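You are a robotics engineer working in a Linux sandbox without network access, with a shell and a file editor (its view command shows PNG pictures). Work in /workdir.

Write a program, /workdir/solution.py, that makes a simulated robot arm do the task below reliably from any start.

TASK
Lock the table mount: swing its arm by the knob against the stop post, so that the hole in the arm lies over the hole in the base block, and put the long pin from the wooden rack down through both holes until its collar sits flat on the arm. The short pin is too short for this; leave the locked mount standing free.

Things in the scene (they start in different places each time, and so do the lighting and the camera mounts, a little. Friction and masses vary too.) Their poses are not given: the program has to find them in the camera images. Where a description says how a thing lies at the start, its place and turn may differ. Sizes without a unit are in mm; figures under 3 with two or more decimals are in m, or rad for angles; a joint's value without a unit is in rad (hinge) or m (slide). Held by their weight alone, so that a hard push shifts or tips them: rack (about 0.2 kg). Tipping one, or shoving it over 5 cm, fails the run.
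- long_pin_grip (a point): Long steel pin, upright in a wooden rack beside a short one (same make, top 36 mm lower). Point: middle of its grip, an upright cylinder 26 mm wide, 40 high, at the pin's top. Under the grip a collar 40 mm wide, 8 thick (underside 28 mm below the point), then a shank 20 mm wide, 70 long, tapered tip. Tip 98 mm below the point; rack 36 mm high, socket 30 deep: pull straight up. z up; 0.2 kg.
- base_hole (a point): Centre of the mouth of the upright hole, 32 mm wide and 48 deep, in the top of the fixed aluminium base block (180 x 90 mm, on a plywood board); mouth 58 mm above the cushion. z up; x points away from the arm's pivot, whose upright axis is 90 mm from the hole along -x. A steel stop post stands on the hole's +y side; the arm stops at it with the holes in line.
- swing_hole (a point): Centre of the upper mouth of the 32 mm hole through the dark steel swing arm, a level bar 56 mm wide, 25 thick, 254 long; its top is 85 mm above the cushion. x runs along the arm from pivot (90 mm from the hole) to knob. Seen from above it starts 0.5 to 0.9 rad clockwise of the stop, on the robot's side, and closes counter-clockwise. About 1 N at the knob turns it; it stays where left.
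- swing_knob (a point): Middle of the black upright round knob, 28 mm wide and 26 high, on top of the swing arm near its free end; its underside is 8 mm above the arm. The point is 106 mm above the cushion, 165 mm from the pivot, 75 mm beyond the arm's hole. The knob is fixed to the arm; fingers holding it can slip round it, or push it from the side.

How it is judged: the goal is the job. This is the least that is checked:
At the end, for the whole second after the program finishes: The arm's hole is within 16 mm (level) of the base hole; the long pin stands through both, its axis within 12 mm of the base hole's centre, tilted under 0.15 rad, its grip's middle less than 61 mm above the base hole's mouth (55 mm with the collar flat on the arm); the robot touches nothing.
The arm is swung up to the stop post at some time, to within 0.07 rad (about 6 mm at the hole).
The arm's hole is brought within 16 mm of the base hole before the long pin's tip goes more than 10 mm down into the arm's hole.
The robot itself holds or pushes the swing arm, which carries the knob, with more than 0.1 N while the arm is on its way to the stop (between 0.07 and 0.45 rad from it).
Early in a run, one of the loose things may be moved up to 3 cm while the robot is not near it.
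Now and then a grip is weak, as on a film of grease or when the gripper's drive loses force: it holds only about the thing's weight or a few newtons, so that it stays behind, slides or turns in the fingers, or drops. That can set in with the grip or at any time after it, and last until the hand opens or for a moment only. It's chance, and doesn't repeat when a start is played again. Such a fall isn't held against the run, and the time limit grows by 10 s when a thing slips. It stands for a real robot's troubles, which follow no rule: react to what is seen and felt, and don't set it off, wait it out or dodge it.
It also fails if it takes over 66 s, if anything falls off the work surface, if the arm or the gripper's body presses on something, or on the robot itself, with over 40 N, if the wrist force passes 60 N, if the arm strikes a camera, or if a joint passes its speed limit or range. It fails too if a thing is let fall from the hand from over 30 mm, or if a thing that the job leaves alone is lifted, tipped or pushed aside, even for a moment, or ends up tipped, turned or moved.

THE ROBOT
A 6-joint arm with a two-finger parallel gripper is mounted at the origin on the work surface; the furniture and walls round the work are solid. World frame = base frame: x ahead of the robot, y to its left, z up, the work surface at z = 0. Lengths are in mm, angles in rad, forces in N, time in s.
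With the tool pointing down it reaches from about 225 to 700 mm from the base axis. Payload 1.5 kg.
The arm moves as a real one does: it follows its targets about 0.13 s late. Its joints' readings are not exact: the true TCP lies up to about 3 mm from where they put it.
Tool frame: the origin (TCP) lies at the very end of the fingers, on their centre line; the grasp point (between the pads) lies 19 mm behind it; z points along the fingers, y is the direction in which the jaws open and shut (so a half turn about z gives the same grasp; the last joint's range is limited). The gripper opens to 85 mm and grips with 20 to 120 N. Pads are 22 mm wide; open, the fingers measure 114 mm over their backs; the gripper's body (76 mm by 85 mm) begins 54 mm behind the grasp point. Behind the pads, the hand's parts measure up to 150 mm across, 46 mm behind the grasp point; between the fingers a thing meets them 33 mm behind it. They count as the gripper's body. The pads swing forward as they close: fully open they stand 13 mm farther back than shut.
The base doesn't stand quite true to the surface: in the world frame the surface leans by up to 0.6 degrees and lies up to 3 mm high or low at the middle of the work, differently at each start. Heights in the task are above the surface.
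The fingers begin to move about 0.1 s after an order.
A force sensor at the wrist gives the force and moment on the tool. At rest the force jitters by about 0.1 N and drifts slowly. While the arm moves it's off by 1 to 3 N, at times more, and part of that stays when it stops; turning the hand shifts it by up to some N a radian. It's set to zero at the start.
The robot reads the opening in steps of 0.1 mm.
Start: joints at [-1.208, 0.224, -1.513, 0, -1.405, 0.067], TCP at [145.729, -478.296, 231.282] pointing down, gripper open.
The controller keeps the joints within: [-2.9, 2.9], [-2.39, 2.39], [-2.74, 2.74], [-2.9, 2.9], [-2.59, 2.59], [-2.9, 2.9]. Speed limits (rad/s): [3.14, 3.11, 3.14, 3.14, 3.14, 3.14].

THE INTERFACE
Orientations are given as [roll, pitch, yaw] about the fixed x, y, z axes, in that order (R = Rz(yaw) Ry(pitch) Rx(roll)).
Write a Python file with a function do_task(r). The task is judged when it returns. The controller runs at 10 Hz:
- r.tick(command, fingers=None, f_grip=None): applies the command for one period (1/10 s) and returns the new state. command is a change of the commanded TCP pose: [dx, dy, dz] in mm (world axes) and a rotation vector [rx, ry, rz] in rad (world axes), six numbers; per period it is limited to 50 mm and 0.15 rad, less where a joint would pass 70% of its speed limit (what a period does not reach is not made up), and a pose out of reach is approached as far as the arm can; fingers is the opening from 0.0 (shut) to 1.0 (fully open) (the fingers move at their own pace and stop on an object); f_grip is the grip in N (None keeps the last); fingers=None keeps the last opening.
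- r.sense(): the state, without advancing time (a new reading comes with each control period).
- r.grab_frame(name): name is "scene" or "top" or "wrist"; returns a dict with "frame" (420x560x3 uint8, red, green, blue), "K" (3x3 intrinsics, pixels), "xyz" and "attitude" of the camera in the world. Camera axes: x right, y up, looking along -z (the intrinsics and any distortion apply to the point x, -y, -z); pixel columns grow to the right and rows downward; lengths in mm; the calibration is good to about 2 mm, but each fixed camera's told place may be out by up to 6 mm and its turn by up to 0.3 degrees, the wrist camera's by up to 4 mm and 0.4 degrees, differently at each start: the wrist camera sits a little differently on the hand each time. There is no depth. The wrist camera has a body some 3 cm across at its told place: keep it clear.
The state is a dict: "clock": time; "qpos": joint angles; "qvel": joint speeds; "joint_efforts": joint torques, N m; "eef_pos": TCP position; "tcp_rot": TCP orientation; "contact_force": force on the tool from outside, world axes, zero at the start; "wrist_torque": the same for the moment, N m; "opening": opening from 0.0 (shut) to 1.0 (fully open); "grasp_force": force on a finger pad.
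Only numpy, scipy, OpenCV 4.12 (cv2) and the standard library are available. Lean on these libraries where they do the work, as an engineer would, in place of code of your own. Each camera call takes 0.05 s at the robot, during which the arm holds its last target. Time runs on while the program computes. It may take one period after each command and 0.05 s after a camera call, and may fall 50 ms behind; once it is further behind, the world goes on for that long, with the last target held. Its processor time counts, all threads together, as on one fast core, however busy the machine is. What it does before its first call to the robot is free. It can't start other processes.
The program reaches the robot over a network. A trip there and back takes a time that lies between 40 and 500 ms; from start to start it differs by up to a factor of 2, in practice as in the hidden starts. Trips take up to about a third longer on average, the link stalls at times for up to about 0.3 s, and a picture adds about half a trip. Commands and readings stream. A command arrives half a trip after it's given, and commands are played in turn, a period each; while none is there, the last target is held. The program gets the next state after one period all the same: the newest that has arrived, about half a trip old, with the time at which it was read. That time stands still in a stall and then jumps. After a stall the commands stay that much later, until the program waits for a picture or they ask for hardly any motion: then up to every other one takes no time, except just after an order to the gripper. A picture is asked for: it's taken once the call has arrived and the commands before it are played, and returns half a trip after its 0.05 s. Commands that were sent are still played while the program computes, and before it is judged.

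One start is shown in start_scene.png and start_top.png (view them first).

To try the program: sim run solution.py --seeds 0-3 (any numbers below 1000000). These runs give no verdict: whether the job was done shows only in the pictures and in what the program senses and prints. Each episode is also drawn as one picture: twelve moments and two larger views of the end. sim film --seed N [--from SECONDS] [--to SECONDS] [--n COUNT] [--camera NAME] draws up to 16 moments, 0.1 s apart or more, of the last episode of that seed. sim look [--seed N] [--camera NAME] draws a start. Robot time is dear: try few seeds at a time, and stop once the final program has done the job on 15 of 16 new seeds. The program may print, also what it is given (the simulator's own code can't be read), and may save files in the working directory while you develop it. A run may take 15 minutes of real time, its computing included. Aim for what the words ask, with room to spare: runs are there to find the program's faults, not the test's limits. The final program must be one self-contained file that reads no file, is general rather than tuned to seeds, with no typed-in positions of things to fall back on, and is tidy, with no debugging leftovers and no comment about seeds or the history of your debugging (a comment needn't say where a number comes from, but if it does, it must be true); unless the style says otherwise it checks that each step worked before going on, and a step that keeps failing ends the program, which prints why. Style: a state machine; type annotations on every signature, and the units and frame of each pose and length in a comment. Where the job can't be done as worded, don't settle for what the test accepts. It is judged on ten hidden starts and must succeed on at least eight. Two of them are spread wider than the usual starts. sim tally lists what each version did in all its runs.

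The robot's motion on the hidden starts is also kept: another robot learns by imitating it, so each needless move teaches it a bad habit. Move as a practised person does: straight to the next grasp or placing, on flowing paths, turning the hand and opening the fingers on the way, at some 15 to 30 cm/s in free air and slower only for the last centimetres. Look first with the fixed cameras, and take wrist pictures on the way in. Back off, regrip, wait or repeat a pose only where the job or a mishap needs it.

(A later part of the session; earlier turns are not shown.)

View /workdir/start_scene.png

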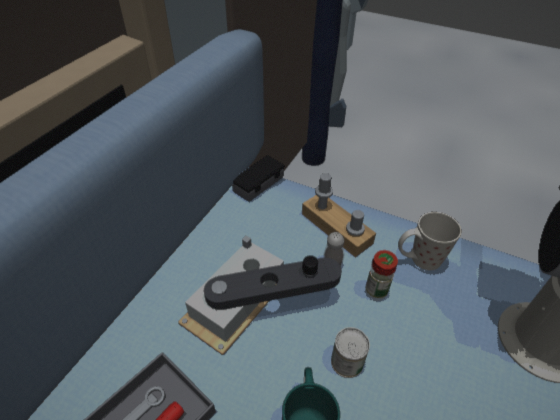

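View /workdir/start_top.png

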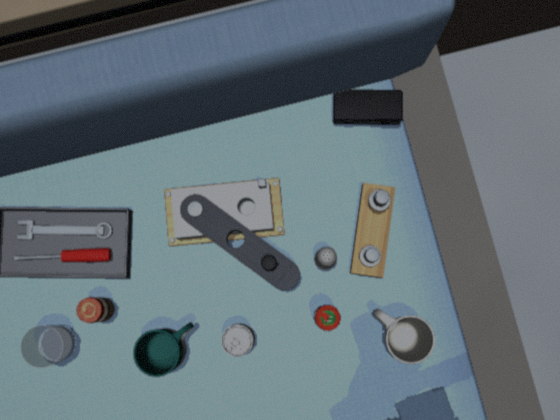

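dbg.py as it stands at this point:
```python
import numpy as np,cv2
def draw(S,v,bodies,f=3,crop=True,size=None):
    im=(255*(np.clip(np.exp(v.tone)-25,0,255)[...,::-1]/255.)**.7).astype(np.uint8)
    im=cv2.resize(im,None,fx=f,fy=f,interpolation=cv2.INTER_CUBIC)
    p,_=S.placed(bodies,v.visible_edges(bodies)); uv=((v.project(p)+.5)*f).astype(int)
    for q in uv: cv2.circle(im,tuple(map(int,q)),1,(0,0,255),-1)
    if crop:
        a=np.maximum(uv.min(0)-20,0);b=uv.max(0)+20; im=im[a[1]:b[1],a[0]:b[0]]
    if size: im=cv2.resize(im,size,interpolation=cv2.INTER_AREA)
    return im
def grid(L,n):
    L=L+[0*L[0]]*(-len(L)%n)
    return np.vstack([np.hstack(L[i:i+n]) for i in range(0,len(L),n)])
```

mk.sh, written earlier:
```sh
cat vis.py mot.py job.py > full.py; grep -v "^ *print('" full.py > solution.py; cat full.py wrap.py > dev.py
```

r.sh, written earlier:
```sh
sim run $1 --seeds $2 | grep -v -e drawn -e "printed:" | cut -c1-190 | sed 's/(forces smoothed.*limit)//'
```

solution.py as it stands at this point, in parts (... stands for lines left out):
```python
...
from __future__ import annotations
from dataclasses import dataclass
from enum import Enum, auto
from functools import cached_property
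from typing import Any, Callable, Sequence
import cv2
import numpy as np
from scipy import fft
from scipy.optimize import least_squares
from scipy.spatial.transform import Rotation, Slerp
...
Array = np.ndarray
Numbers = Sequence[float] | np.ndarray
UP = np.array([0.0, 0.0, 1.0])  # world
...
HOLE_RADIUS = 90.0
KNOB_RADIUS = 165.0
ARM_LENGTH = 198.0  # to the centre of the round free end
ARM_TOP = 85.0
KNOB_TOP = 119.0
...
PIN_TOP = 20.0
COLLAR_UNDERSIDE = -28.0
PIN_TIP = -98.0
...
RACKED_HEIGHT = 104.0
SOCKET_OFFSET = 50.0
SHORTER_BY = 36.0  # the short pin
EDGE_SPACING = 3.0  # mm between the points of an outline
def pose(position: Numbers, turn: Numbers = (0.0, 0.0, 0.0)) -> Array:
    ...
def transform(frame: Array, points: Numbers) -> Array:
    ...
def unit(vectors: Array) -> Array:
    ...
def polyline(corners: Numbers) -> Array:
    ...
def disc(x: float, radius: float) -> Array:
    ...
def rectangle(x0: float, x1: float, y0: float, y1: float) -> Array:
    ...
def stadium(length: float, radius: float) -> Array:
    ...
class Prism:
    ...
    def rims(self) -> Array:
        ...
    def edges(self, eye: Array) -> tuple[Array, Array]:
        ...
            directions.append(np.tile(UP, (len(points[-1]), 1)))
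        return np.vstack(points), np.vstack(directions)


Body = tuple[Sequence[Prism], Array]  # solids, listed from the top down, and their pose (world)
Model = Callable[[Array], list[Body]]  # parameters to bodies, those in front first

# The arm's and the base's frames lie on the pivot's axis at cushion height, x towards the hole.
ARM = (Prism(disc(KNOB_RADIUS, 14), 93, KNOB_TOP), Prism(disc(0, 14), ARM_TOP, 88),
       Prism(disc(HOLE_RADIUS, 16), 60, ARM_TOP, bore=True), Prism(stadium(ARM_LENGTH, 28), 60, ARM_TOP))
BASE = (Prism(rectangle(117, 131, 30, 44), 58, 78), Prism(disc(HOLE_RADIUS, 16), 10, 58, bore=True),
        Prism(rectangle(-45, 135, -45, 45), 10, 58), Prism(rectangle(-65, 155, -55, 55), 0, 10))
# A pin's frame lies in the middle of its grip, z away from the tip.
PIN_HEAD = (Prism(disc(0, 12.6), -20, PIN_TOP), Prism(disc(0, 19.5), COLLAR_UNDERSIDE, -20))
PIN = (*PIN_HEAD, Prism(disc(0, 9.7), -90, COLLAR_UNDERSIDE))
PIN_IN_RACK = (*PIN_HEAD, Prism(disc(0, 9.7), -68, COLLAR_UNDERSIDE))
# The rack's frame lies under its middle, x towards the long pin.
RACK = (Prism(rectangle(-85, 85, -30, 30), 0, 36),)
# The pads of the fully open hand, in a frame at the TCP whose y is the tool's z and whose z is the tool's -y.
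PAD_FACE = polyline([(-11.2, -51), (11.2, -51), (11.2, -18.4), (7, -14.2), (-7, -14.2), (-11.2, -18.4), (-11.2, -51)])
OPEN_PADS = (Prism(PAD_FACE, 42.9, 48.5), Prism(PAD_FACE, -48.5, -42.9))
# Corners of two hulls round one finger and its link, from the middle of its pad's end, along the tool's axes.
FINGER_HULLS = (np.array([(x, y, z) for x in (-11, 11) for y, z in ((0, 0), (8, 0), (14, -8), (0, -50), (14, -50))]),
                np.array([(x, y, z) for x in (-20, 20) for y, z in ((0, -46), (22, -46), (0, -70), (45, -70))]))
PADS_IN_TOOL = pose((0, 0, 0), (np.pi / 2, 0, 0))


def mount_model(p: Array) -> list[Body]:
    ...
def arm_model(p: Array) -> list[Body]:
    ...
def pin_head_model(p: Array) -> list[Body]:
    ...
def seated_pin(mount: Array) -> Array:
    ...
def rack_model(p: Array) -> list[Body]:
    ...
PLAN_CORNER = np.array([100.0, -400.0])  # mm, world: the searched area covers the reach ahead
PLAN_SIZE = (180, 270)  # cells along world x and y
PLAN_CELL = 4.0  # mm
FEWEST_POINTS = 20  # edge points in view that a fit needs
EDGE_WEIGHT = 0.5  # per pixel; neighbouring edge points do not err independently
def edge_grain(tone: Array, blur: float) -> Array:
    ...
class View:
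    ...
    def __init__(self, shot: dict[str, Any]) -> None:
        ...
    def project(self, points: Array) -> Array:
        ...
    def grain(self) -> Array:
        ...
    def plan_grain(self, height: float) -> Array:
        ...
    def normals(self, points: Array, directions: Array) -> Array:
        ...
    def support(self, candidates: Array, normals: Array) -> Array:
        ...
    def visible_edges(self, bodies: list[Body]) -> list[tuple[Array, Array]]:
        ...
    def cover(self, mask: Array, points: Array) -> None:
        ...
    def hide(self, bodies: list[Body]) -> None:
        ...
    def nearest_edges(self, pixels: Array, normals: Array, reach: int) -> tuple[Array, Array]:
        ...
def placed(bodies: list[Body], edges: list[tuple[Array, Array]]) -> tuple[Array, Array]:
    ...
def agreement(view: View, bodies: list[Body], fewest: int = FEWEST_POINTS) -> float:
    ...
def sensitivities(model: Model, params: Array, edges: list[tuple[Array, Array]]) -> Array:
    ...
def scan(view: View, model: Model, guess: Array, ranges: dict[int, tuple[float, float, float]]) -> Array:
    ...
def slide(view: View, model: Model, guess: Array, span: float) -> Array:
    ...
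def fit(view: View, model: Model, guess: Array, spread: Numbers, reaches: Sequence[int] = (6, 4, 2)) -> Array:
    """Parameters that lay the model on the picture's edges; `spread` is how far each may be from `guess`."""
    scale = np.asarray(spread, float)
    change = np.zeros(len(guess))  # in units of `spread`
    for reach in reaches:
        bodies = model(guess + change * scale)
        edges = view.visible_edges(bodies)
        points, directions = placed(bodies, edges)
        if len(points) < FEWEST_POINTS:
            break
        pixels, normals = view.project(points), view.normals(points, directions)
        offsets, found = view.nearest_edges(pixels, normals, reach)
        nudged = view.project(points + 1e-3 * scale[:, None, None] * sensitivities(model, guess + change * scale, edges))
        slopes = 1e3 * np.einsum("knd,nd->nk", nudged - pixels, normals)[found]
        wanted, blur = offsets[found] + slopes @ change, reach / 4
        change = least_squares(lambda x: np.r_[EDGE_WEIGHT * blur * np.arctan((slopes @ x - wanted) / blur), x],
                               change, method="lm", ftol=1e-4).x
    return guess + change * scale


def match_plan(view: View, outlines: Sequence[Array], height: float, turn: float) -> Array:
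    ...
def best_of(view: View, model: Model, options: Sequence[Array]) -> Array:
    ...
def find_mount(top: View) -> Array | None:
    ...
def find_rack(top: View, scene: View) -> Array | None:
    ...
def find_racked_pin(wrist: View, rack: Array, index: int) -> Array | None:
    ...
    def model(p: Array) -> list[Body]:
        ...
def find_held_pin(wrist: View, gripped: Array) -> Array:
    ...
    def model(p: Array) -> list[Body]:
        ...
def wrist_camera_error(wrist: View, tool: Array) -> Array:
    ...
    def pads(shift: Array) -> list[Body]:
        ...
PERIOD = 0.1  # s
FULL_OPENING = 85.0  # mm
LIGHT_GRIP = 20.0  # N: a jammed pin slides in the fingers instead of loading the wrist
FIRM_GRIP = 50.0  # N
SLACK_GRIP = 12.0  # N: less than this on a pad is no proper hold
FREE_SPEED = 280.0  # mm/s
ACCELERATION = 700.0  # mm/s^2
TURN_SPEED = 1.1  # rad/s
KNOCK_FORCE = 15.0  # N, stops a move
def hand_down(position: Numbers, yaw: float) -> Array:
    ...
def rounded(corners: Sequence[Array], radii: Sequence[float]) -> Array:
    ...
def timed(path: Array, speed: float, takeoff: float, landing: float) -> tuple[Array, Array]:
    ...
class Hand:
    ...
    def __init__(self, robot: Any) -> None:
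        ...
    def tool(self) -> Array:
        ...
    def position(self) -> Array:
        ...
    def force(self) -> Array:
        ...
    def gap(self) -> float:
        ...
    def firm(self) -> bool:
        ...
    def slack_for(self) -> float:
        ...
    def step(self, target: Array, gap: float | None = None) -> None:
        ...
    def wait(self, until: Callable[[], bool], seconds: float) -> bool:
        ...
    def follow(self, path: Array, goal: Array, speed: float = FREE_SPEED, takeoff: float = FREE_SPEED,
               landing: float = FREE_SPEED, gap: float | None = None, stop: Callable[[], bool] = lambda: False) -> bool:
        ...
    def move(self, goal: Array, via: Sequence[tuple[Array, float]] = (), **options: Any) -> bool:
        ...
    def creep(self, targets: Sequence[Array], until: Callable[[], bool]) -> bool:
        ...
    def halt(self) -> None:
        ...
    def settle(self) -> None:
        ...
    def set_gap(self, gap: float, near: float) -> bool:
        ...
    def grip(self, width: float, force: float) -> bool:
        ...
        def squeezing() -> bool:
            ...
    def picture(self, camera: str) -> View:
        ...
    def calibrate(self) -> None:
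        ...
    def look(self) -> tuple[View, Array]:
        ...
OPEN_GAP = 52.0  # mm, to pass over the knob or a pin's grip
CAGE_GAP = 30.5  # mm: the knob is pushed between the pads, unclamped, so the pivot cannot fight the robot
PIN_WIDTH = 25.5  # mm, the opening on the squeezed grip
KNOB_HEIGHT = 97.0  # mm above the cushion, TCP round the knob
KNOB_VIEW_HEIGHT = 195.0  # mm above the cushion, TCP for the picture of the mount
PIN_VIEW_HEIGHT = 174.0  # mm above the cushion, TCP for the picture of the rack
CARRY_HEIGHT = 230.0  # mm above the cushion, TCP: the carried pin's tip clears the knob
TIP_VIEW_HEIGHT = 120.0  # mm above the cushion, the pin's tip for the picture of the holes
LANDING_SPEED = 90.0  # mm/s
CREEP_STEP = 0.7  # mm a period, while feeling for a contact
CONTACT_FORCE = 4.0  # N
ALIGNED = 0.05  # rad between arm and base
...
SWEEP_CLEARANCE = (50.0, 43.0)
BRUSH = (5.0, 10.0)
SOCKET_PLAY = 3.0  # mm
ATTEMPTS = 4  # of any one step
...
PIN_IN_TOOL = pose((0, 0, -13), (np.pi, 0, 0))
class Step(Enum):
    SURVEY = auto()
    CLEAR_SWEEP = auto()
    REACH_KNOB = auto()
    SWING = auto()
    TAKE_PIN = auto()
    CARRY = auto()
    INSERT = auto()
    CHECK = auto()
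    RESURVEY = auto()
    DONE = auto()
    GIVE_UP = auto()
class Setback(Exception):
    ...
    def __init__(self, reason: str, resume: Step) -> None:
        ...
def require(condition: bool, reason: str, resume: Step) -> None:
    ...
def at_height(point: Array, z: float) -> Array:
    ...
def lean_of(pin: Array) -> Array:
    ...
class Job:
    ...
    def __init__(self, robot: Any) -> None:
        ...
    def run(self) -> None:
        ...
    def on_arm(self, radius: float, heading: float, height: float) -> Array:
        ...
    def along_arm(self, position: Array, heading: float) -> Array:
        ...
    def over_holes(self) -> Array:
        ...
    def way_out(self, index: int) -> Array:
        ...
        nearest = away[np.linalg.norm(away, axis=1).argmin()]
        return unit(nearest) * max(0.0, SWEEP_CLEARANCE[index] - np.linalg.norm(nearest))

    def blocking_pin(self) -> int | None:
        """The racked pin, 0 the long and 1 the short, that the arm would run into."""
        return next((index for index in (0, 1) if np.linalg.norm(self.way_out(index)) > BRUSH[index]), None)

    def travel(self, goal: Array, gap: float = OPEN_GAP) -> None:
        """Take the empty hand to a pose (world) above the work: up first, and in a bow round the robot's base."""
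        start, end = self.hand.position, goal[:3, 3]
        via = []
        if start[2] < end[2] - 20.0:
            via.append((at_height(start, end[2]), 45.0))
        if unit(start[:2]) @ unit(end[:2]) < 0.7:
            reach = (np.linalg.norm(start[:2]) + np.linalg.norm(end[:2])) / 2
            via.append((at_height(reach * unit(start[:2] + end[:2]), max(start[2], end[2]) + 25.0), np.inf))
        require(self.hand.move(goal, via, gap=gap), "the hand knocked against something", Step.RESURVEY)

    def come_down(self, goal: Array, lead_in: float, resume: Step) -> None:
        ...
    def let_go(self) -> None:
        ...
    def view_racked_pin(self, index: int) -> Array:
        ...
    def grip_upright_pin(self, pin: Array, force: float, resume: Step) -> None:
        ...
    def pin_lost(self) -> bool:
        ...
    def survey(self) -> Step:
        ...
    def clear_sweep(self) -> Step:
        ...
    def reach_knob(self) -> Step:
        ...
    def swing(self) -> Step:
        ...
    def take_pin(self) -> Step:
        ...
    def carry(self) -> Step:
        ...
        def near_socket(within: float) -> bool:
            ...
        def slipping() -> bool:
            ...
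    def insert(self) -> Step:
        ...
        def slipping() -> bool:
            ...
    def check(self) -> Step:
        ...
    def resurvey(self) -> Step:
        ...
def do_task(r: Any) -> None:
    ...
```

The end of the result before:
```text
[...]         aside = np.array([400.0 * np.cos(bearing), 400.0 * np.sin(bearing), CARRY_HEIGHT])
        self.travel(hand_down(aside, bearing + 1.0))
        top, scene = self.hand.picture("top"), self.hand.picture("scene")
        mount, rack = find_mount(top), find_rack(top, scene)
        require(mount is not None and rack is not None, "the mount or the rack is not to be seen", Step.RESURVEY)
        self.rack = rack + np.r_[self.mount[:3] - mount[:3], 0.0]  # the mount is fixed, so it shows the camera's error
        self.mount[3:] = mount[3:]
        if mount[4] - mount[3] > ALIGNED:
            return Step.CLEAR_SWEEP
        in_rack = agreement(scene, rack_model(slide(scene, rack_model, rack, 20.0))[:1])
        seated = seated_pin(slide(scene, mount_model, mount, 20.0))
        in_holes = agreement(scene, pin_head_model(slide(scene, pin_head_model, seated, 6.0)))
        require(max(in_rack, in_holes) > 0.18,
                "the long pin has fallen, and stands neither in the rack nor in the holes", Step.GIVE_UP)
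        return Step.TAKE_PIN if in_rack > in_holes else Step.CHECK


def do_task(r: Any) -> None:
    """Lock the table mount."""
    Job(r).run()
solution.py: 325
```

```bash
cd /workdir; python3 - <<'E'
def sub(s,a,b):
    assert a in s,a
    return s.replace(a,b)
s=open('job.py').read()
s=sub(s,"goal: Array, gap: float = OPEN_GAP) -> None","goal: Array) -> None").replace("via, gap=gap)","via, gap=OPEN_GAP)")
s=sub(s,"Take the empty hand to","Take the opening hand to")
open('job.py','w').write(s)
s=open('vis.py').read()
s=sub(s,'''        nudged = view.project(points + 1e-3 * scale[:, None, None] * sensitivities(model, guess + change * scale, edges))
''','''        motions = sensitivities(model, guess + change * scale, edges) * scale[:, None, None]
        nudged = view.project(points + 1e-3 * motions)
''')
s=sub(s,"# Corners of two hulls round one finger and its link, from the middle of its pad's end, along the tool's axes.","# Corners of two hulls round one finger and its link: mm from the middle of its pad's end, along the tool's axes.")
s=sub(s,"# The pads of the fully open hand, in a frame","# The pads of the fully open hand: mm, in a frame")
s=sub(s,"# The arm's and the base's frames lie","# Solids, mm in their body's frame. Sizes that the task does not give were measured in pictures.\n# The arm's and the base's frames lie")
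open('vis.py','w').write(s)
E
sh mk.sh; sed -n 296,690p solution.py | sed -n '125,400p'; awk 'length>120{print FILENAME": "FNR}' solution.py; sh r.sh solution.py 1000-1007
```

```text

# ---------------------------------------------------------------------------------------------
# Motion
# ---------------------------------------------------------------------------------------------

PERIOD = 0.1  # s
FULL_OPENING = 85.0  # mm
LIGHT_GRIP = 20.0  # N: a jammed pin slides in the fingers instead of loading the wrist
FIRM_GRIP = 50.0  # N
SLACK_GRIP = 12.0  # N: less than this on a pad is no proper hold
FREE_SPEED = 280.0  # mm/s
ACCELERATION = 700.0  # mm/s^2
TURN_SPEED = 1.1  # rad/s
KNOCK_FORCE = 15.0  # N, stops a move


def hand_down(position: Numbers, yaw: float) -> Array:
    """Pose (world) of the tool pointing down at `position` (mm), its x axis heading `yaw` (rad)."""
    return pose(position, Rotation.from_euler("xyz", (np.pi, 0.0, yaw)).as_rotvec())


def rounded(corners: Sequence[Array], radii: Sequence[float]) -> Array:
    """A path through `corners` (mm, world) that cuts each inner one from up to its radius (mm) before it."""
    t = np.linspace(0.0, 1.0, 25)[:, None]
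    chain = [corners[0]]
    for following, corner, radius, last in zip(corners[2:], corners[1:], radii, np.arange(len(radii))[::-1] == 0):
        back, ahead = chain[-1] - corner, following - corner
        entry = corner + unit(back) * min(radius, np.linalg.norm(back))
        leave = corner + unit(ahead) * min(radius, np.linalg.norm(ahead) * (1.0 if last else 0.5))
        chain.extend((1 - t) ** 2 * entry + 2 * t * (1 - t) * corner + t ** 2 * leave)
    return np.array([*chain, corners[-1]])


def timed(path: Array, speed: float, takeoff: float, landing: float) -> tuple[Array, Array]:
    """Points of `path` (mm, world) one period apart, and the share of its length done at each.

    The speed (mm/s) is eased at the ends and in bends, and held to `takeoff` (mm/s) for the first
    30 mm and to `landing` (mm/s) for the last 12 mm.
    """
    along = np.r_[0.0, np.cumsum(np.linalg.norm(np.diff(path, axis=0), axis=1) + 1e-6)]
    marks, step = np.linspace(0.0, along[-1], 150, retstep=True)
    points = np.column_stack([np.interp(marks, along, column) for column in path.T])
    bend = np.linalg.norm(np.gradient(unit(np.gradient(points, axis=0)), step, axis=0), axis=1)
    limits = np.minimum(speed, np.sqrt(1.5 * ACCELERATION / (bend + 1e-9)))
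    limits = np.where(marks < 30.0, np.minimum(limits, takeoff), limits)
    limits = np.where(marks > along[-1] - 12.0, np.minimum(limits, landing), limits)
    limits[[0, -1]] = 0.0
    speeds = np.sqrt((limits ** 2 + 2 * ACCELERATION * np.abs(marks[:, None] - marks)).min(axis=1))
    times = np.r_[0.0, np.cumsum(2 * step / (speeds[1:] + speeds[:-1]))]
    reached = np.interp(np.linspace(0.0, times[-1], int(np.ceil(times[-1] / PERIOD)) + 1)[1:], times, marks)
    return np.column_stack([np.interp(reached, along, column) for column in path.T]), reached / along[-1]


class Hand:
    """The robot, driven by tool poses."""

    def __init__(self, robot: Any) -> None:
        self.robot = robot
        self.state = robot.sense()
        self.target = self.tool  # commanded tool pose, world
        self.grip_force = LIGHT_GRIP  # N
        self.last_firm = 0.0  # s, when the pads last bore properly
        self.force_zero = np.zeros(3)  # N, world
        self.camera_in_tool = np.eye(4)  # the wrist camera's told pose, tool frame
        self.camera_error = np.zeros(3)  # mm, tool frame

    @property
    def tool(self) -> Array:
        """The tool's pose (world) as last read."""
        return pose(self.state["eef_pos"], Rotation.from_euler("xyz", self.state["tcp_rot"]).as_rotvec())

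    @property
    def position(self) -> Array:
        """The commanded TCP position (mm, world)."""
        return self.target[:3, 3].copy()

    @property
    def force(self) -> Array:
        """Force on the tool since the last `look` (N, world)."""
        return self.state["contact_force"] - self.force_zero

    @property
    def gap(self) -> float:
        """The jaws' opening (mm)."""
        return self.state["opening"] * FULL_OPENING

    @property
    def firm(self) -> bool:
        """Whether the pads bear properly on something."""
        return self.state["grasp_force"] > SLACK_GRIP

    @property
    def slack_for(self) -> float:
        """How long the pads have been without a proper hold (s)."""
        return self.state["clock"] - self.last_firm

    def step(self, target: Array, gap: float | None = None) -> None:
        """One period towards a tool pose (world) and, if given, an opening (mm)."""
        turn = Rotation.from_matrix(target[:3, :3] @ self.target[:3, :3].T).as_rotvec()
        self.state = self.robot.tick(np.r_[target[:3, 3] - self.position, turn],
                                     None if gap is None else gap / FULL_OPENING, self.grip_force)
        self.target = target
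        if self.firm:
            self.last_firm = self.state["clock"]

    def wait(self, until: Callable[[], bool], seconds: float) -> bool:
        """Hold still until a condition is met; False if it is not in time."""
        for _ in range(round(seconds / PERIOD)):
            if until():
                return True
            self.step(self.target)
        return until()

    def follow(self, path: Array, goal: Array, speed: float = FREE_SPEED, takeoff: float = FREE_SPEED,
               landing: float = FREE_SPEED, gap: float | None = None, stop: Callable[[], bool] = lambda: False) -> bool:
        """Run along `path` (mm, world), turning evenly into the attitude of the pose `goal` (world).

        The jaws go to `gap` (mm) on the way. False if a knock or `stop` ended the move early.
        """
        attitudes = Rotation.from_matrix([self.target[:3, :3], goal[:3, :3]])
        angle = (attitudes[1] * attitudes[0].inv()).magnitude()
        length = np.linalg.norm(np.diff(path, axis=0), axis=1).sum()
        points, shares = timed(path, min(speed, TURN_SPEED * (length + 1e-3) / (angle + 1e-6)), takeoff, landing)
        for point, turn in zip(points, Slerp([0, 1], attitudes)(np.clip(shares, 0, 1)).as_rotvec()):
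            self.step(pose(point, turn), gap)
            gap = None
            if np.linalg.norm(self.force) > KNOCK_FORCE:
                self.halt()
                return False
            if stop():
                return False
        return True

    def move(self, goal: Array, via: Sequence[tuple[Array, float]] = (), **options: Any) -> bool:
        """`follow` to the pose `goal` by way of corners (mm, world), each with its rounding (mm)."""
        corners = [self.position, *(corner for corner, _ in via), goal[:3, 3]]
        return self.follow(rounded(corners, [radius for _, radius in via]), goal, **options)

    def creep(self, targets: Sequence[Array], until: Callable[[], bool]) -> bool:
        """Step through tool poses (world), one a period, until a condition is met; False if it never is."""
        for target in targets:
            if until():
                return True
            self.step(target)
        return self.wait(until, 0.4)

    def halt(self) -> None:
        """Take back the motion that is commanded but not yet read as done."""
        self.step(self.tool)
        self.settle()

    def settle(self) -> None:
        """Let the arm come to rest, and go on from where it is if it has fallen short of its target."""
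        self.wait(lambda: False, 0.3)
        self.wait(lambda: np.abs(self.state["qvel"]).max() < 0.02, 1.5)
        if np.linalg.norm(self.tool[:3, 3] - self.position) > 4.0:
            self.target = self.tool

    def set_gap(self, gap: float, near: float) -> bool:
        """Send the jaws to `gap` (mm); True once they are within `near` (mm) of it."""
        self.step(self.target, gap)
        return self.wait(lambda: abs(self.gap - gap) < near, 1.5)

    def grip(self, width: float, force: float) -> bool:
        """Close the jaws with `force` (N); True if they squeeze something of this width (mm)."""
        def squeezing() -> bool:
            return self.firm and abs(self.gap - width) < 2.5

        self.grip_force = force
        self.step(self.target, 0.0)
        self.wait(lambda: squeezing() or self.gap < width - 2.5, 1.2)
        return squeezing()

    def picture(self, camera: str) -> View:
        """A picture from the named camera."""
        view = View(self.robot.grab_frame(camera))
        self.state = self.robot.sense()
        return view

    def calibrate(self) -> None:
        """With the arm at rest and the jaws fully open, learn how the wrist camera sits on the hand."""
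        view = self.picture("wrist")
        self.camera_in_tool = np.linalg.inv(self.tool) @ view.camera
        self.camera_error = wrist_camera_error(view, self.tool)

    def look(self) -> tuple[View, Array]:
        """A corrected wrist picture with the fingers masked, and the tool's pose (world) in it. Tares the force."""
        view = self.picture("wrist")
        tool = view.camera @ np.linalg.inv(self.camera_in_tool)
        view.camera[:3, 3] += tool[:3, :3] @ self.camera_error
        for hull in FINGER_HULLS:
            for side in (1, -1):
                view.cover(view.hidden, transform(tool, (hull + (0, self.gap / 2, 0)) * (1, side, 1)))
        self.force_zero = np.array(self.state["contact_force"])
        return view, tool


# ---------------------------------------------------------------------------------------------
# The job
# ---------------------------------------------------------------------------------------------

OPEN_GAP = 52.0  # mm, to pass over the knob or a pin's grip
CAGE_GAP = 30.5  # mm: the knob is pushed between the pads, unclamped, so the pivot cannot fight the robot
PIN_WIDTH = 25.5  # mm, the opening on the squeezed grip
KNOB_HEIGHT = 97.0  # mm above the cushion, TCP round the knob
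KNOB_VIEW_HEIGHT = 195.0  # mm above the cushion, TCP for the picture of the mount
PIN_VIEW_HEIGHT = 174.0  # mm above the cushion, TCP for the picture of the rack
CARRY_HEIGHT = 230.0  # mm above the cushion, TCP: the carried pin's tip clears the knob
TIP_VIEW_HEIGHT = 120.0  # mm above the cushion, the pin's tip for the picture of the holes
LANDING_SPEED = 90.0  # mm/s
CREEP_STEP = 0.7  # mm a period, while feeling for a contact
CONTACT_FORCE = 4.0  # N
ALIGNED = 0.05  # rad between arm and base
# For the long and the short pin, mm: the least distance from the centre of the arm's free end, and how
# much of it the pin can give by leaning in its socket.
SWEEP_CLEARANCE = (50.0, 43.0)
BRUSH = (5.0, 10.0)
SOCKET_PLAY = 3.0  # mm
ATTEMPTS = 4  # of any one step
# The pin in the tool frame when gripped from above: its collar is 7 mm beyond the fingers' ends.
PIN_IN_TOOL = pose((0, 0, -13), (np.pi, 0, 0))


class Step(Enum):
    SURVEY = auto()
    CLEAR_SWEEP = auto()
    REACH_KNOB = auto()
    SWING = auto()
    TAKE_PIN = auto()
    CARRY = auto()
    INSERT = auto()
    CHECK = auto()
    RESURVEY = auto()
    DONE = auto()
    GIVE_UP = auto()


class Setback(Exception):
    """A step did not work; `resume` is the step to go on with."""

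    def __init__(self, reason: str, resume: Step) -> None:
        super().__init__(reason)
        self.resume = resume


def require(condition: bool, reason: str, resume: Step) -> None:
    """Raise a `Setback` unless the condition holds."""
    if not condition:
        raise Setback(reason, resume)


def at_height(point: Array, z: float) -> Array:
    """The point (mm, world) moved up or down to `z` (mm, world)."""
    return np.array([point[0], point[1], z])


def lean_of(pin: Array) -> Array:
    """The least turn, as a pose, from upright to the axis of a pin's pose (world); none if too slight to measure."""
    if pin[2, 2] > np.cos(0.04):
        return np.eye(4)
    return pose((0, 0, 0), Rotation.align_vectors([pin[:3, 2]], [UP])[0].as_rotvec())


class Job:
    """The state machine: each step is a method that checks its own work and returns the next step."""

    def __init__(self, robot: Any) -> None:
        self.hand = Hand(robot)
        self.mount = np.zeros(5)  # parameters of `mount_model`
        self.rack = np.zeros(4)  # parameters of `rack_model`
        self.grasp = np.eye(4)  # tool pose (world) in which the long pin was gripped
seed 1000: ran (16.02 s, 0.43 s of it while the program computed)
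  peaks : {'wrist_N': 8.87, 'joint_speed': 0.34}
    The mount is locked.
seed 1001: ran (16.47 s, 0.41 s of it while the program computed)
  peaks : {'wrist_N': 12.95, 'joint_speed': 0.29}
    The mount is locked.
seed 1002: ran (15.44 s, 0.42 s of it while the program computed)
  peaks : {'wrist_N': 10.25, 'joint_speed': 0.33}
    The mount is locked.
seed 1003: ran (16.3 s, 0.43 s of it while the program computed)
  peaks : {'wrist_N': 10.11, 'joint_speed': 0.33}
    The mount is locked.
seed 1004: ran (15.52 s, 0.4 s of it while the program computed)
  peaks : {'wrist_N': 10.07, 'joint_speed': 0.35}
    The mount is locked.
seed 1005: ran (15.78 s, 0.37 s of it while the program computed)
  peaks : {'wrist_N': 11.62, 'joint_speed': 0.34}
    The mount is locked.
seed 1006: ran (16.64 s, 0.4 s of it while the program computed)
  peaks : {'wrist_N': 19.57, 'joint_speed': 0.36}
    The mount is locked.
seed 1007: ran (16.15 s, 0.34 s of it while the program computed)
  peaks : {'wrist_N': 9.45, 'joint_speed': 0.36}
    The mount is locked.
8 run
```

```bash
cd /workdir; cat > ends.py <<'E'
import cv2,glob,sys,subprocess,numpy as np
from dbg import grid
o=[]
for s in range(int(sys.argv[1]),int(sys.argv[2])+1):
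    f=sorted(glob.glob(f'pics/film_*_{s}.png'))[-1];im=cv2.imread(f)
    t=np.hstack([cv2.resize(im[40:225,40:260],(357,300)),cv2.resize(im[490:675,940:1160],(357,300)),cv2.resize(im[675:,130:500],(247,300))])
    cv2.putText(t,str(s),(5,25),0,.8,(0,255,255),2);o.append(t)
cv2.imwrite('m0.png',grid(o,2))
E
python3 ends.py 1000 1007
```

View /workdir/m0.png

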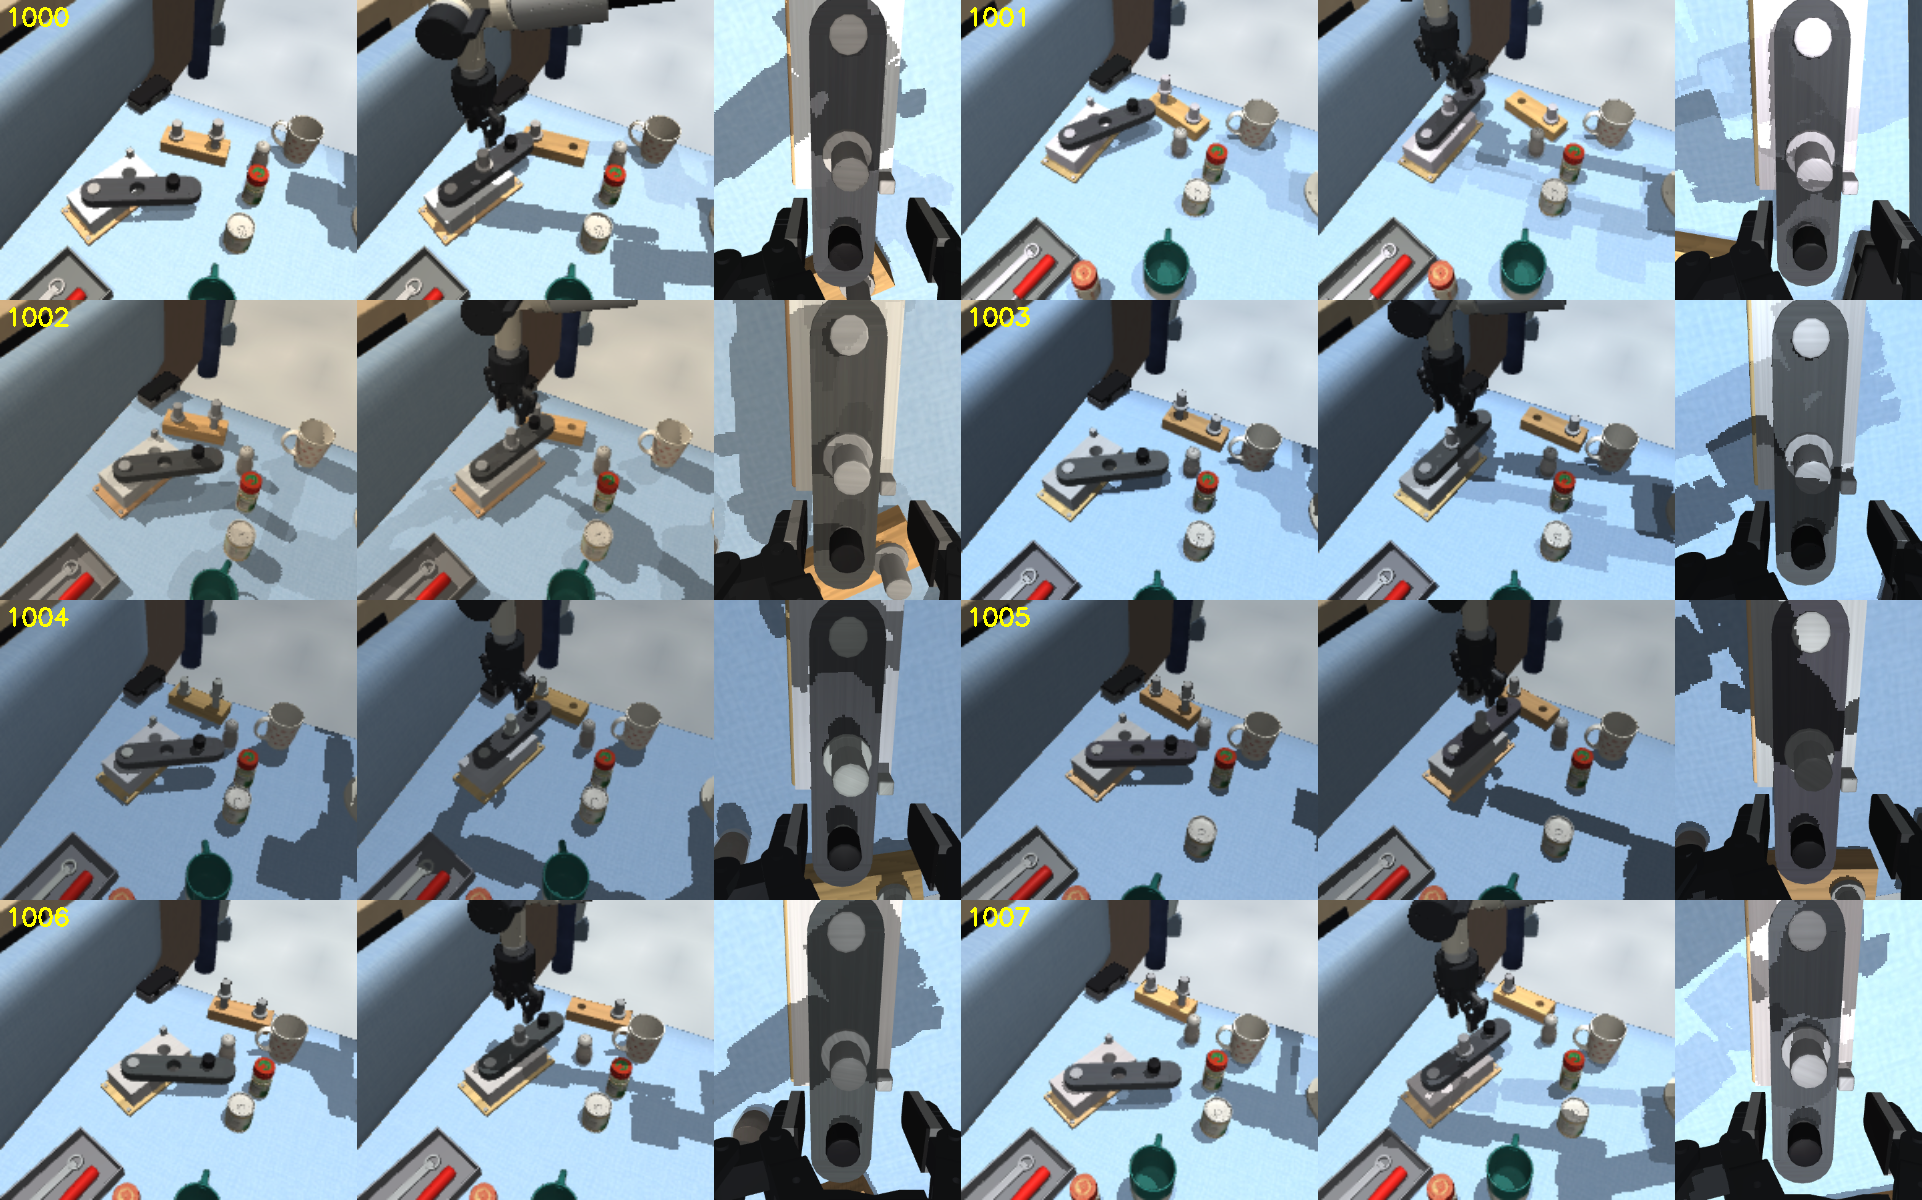

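```bash
cd /workdir; cp solution.py prev.py; sed -i 's/^LIGHT_GRIP = 20.0.*/LIGHT_GRIP = 20.0  # N, ample for the pin'"'"'s weight/' mot.py; sh mk.sh; diff prev.py solution.py; sh r.sh solution.py 1008-1015; python3 ends.py 1008 1015; sim tally | tail -12; grep -n "print(" solution.py
```

View /workdir/m0.png

```text
427c427
< LIGHT_GRIP = 20.0  # N: a jammed pin slides in the fingers instead of loading the wrist
---
> LIGHT_GRIP = 20.0  # N, ample for the pin's weight
seed 1008: ran (15.82 s, 0.38 s of it while the program computed)
  peaks : {'wrist_N': 9.94, 'joint_speed': 0.34}
    The mount is locked.
seed 1009: ran (16.1 s, 0.36 s of it while the program computed)
  peaks : {'wrist_N': 9.9, 'joint_speed': 0.36}
    The mount is locked.
seed 1010: ran (16.05 s, 0.42 s of it while the program computed)
  peaks : {'wrist_N': 9.81, 'joint_speed': 0.34}
    The mount is locked.
seed 1011: ran (16.68 s, 0.43 s of it while the program computed)
  peaks : {'wrist_N': 15.73, 'joint_speed': 0.34}
    The mount is locked.
seed 1012: ran (15.51 s, 0.37 s of it while the program computed)
  peaks : {'wrist_N': 9.99, 'joint_speed': 0.32}
    The mount is locked.
seed 1013: ran (15.91 s, 0.41 s of it while the program computed)
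  peaks : {'wrist_N': 11.86, 'joint_speed': 0.35}
    The mount is locked.
seed 1014: ran (16.85 s, 0.43 s of it while the program computed)
  peaks : {'wrist_N': 10.59, 'joint_speed': 0.31}
    The mount is locked.
seed 1015: ran (16.09 s, 0.41 s of it while the program computed)
  peaks : {'wrist_N': 13.74, 'joint_speed': 0.32}
    The mount is locked.
8 run
version 8, inj_stay.py: 1 runs, on seeds 21; peak wrist force 50 N, highest fall 0 mm, largest shift of a thing to be left alone 4 mm
version 9, inj_weak.py: 1 runs, on seeds 22; peak wrist force 26 N, highest fall 0 mm, largest shift of a thing to be left alone 1 mm
version 10, inj_slid.py: 1 runs, on seeds 23; peak wrist force 15 N, highest fall 0 mm, largest shift of a thing to be left alone 3 mm
version 11, inj_hole.py: 1 runs, on seeds 24; peak wrist force 62 N, highest fall 47 mm, largest shift of a thing to be left alone 4 mm
version 12, inj_resurvey.py: 1 runs, on seeds 26; peak wrist force 8 N, highest fall 0 mm, largest shift of a thing to be left alone 3 mm
version 13, inj_stay.py: 1 runs, on seeds 21; peak wrist force 8 N, highest fall 0 mm, largest shift of a thing to be left alone 0 mm
version 14, inj_hole.py: 1 runs, on seeds 24; peak wrist force 10 N, highest fall 55 mm, largest shift of a thing to be left alone 4 mm
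version 15, inj_left.py: 1 runs, on seeds 27; peak wrist force 14 N, highest fall 0 mm, largest shift of a thing to be left alone 3 mm
version 16, inj_dip.py: 1 runs, on seeds 28; peak wrist force 13 N, highest fall 0 mm, largest shift of a thing to be left alone 3 mm
version 17, inj_drop.py: 1 runs, on seeds 29; peak wrist force 9 N, highest fall 48 mm, largest shift of a thing to be left alone 3 mm
version 18, solution.py: 8 runs, on seeds 1000-1007; peak wrist force 20 N, highest fall 0 mm, largest shift of a thing to be left alone 4 mm
version 19, solution.py as it stands: 8 runs, on seeds 1008-1015; peak wrist force 16 N, highest fall 0 mm, largest shift of a thing to be left alone 4 mm
706:                print(f"{self.hand.state['clock']:.1f} s, {reason}.")
708:        print("The mount is locked." if step is Step.DONE else f"Giving up, the mount is not locked. {reason}.")
```

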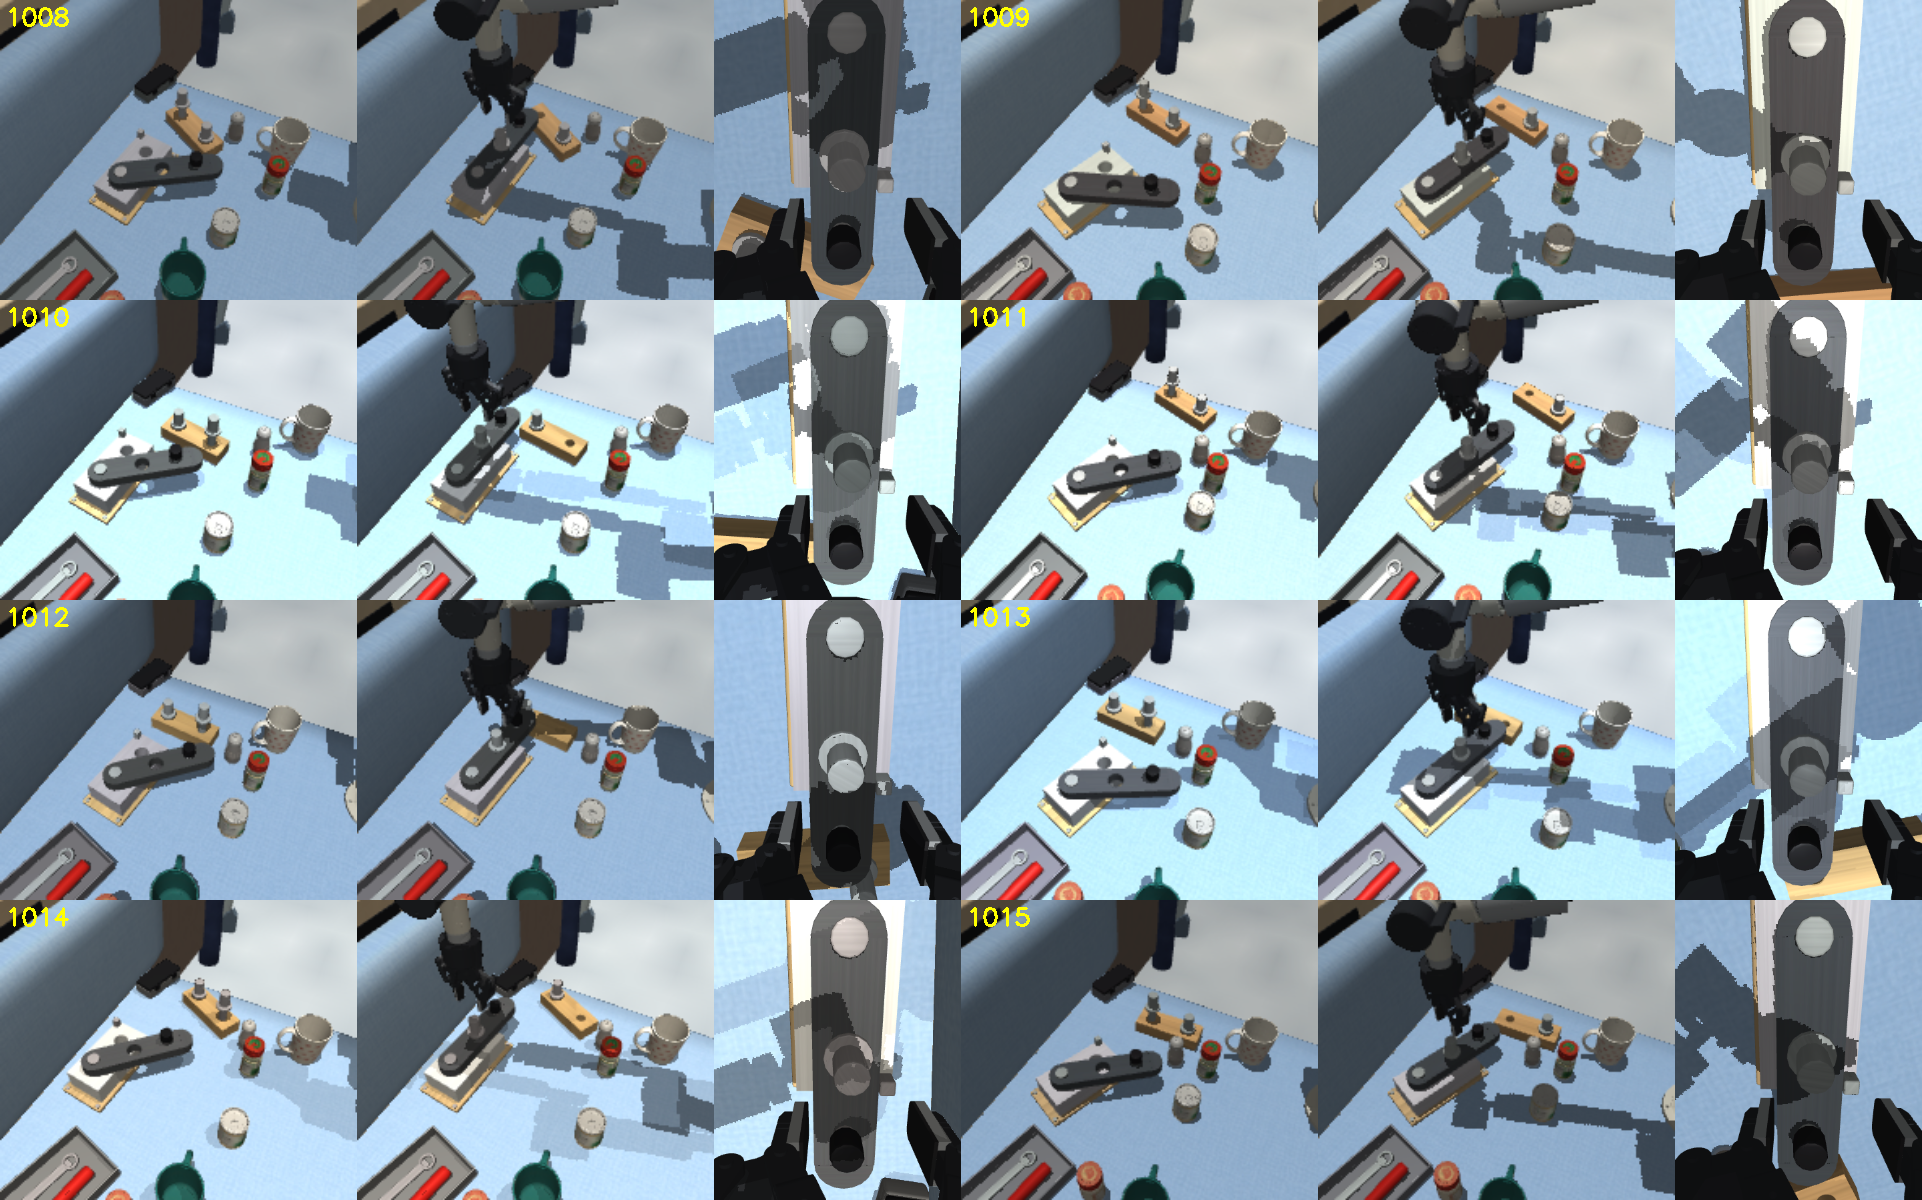

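```bash
cd /workdir; sim tally
```

```bash
cd /workdir; sim film --seed 1013 --from 0 --to 16 --n 2 --camera top;  sim film --seed 29 --from 0 --to 16 --n 2 --camera top; python3 - <<'E'
import pickle,cv2,numpy as np
o=[]
for f in (96606,92827):
    log,pics=pickle.load(open(f'data/r{f}.pkl','rb'));T=[p[2]['frame'] for p in pics if p[0]=='top']
    o.append(np.hstack([T[-1][...,::-1],np.clip(cv2.absdiff(cv2.blur(T[0],(2,2)),cv2.blur(T[-1],(2,2)))*4.,0,255).astype(np.uint8)]))
cv2.imwrite('m1.png',cv2.resize(np.vstack(o),None,fx=1.5,fy=1.5))
E
```

View /workdir/m1.png

```text
versions 1-7: 30 runs
version 8, inj_stay.py: 1 runs, on seeds 21; peak wrist force 50 N, highest fall 0 mm, largest shift of a thing to be left alone 4 mm
version 9, inj_weak.py: 1 runs, on seeds 22; peak wrist force 26 N, highest fall 0 mm, largest shift of a thing to be left alone 1 mm
version 10, inj_slid.py: 1 runs, on seeds 23; peak wrist force 15 N, highest fall 0 mm, largest shift of a thing to be left alone 3 mm
version 11, inj_hole.py: 1 runs, on seeds 24; peak wrist force 62 N, highest fall 47 mm, largest shift of a thing to be left alone 4 mm
version 12, inj_resurvey.py: 1 runs, on seeds 26; peak wrist force 8 N, highest fall 0 mm, largest shift of a thing to be left alone 3 mm
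version 13, inj_stay.py: 1 runs, on seeds 21; peak wrist force 8 N, highest fall 0 mm, largest shift of a thing to be left alone 0 mm
version 14, inj_hole.py: 1 runs, on seeds 24; peak wrist force 10 N, highest fall 55 mm, largest shift of a thing to be left alone 4 mm
version 15, inj_left.py: 1 runs, on seeds 27; peak wrist force 14 N, highest fall 0 mm, largest shift of a thing to be left alone 3 mm
version 16, inj_dip.py: 1 runs, on seeds 28; peak wrist force 13 N, highest fall 0 mm, largest shift of a thing to be left alone 3 mm
version 17, inj_drop.py: 1 runs, on seeds 29; peak wrist force 9 N, highest fall 48 mm, largest shift of a thing to be left alone 3 mm
version 18, solution.py: 8 runs, on seeds 1000-1007; peak wrist force 20 N, highest fall 0 mm, largest shift of a thing to be left alone 4 mm
version 19, solution.py as it stands: 8 runs, on seeds 1008-1015; peak wrist force 16 N, highest fall 0 mm, largest shift of a thing to be left alone 4 mm
```

```text
picture: /workdir/pics/part_1_1013.png
picture: /workdir/pics/part_2_29.png
```

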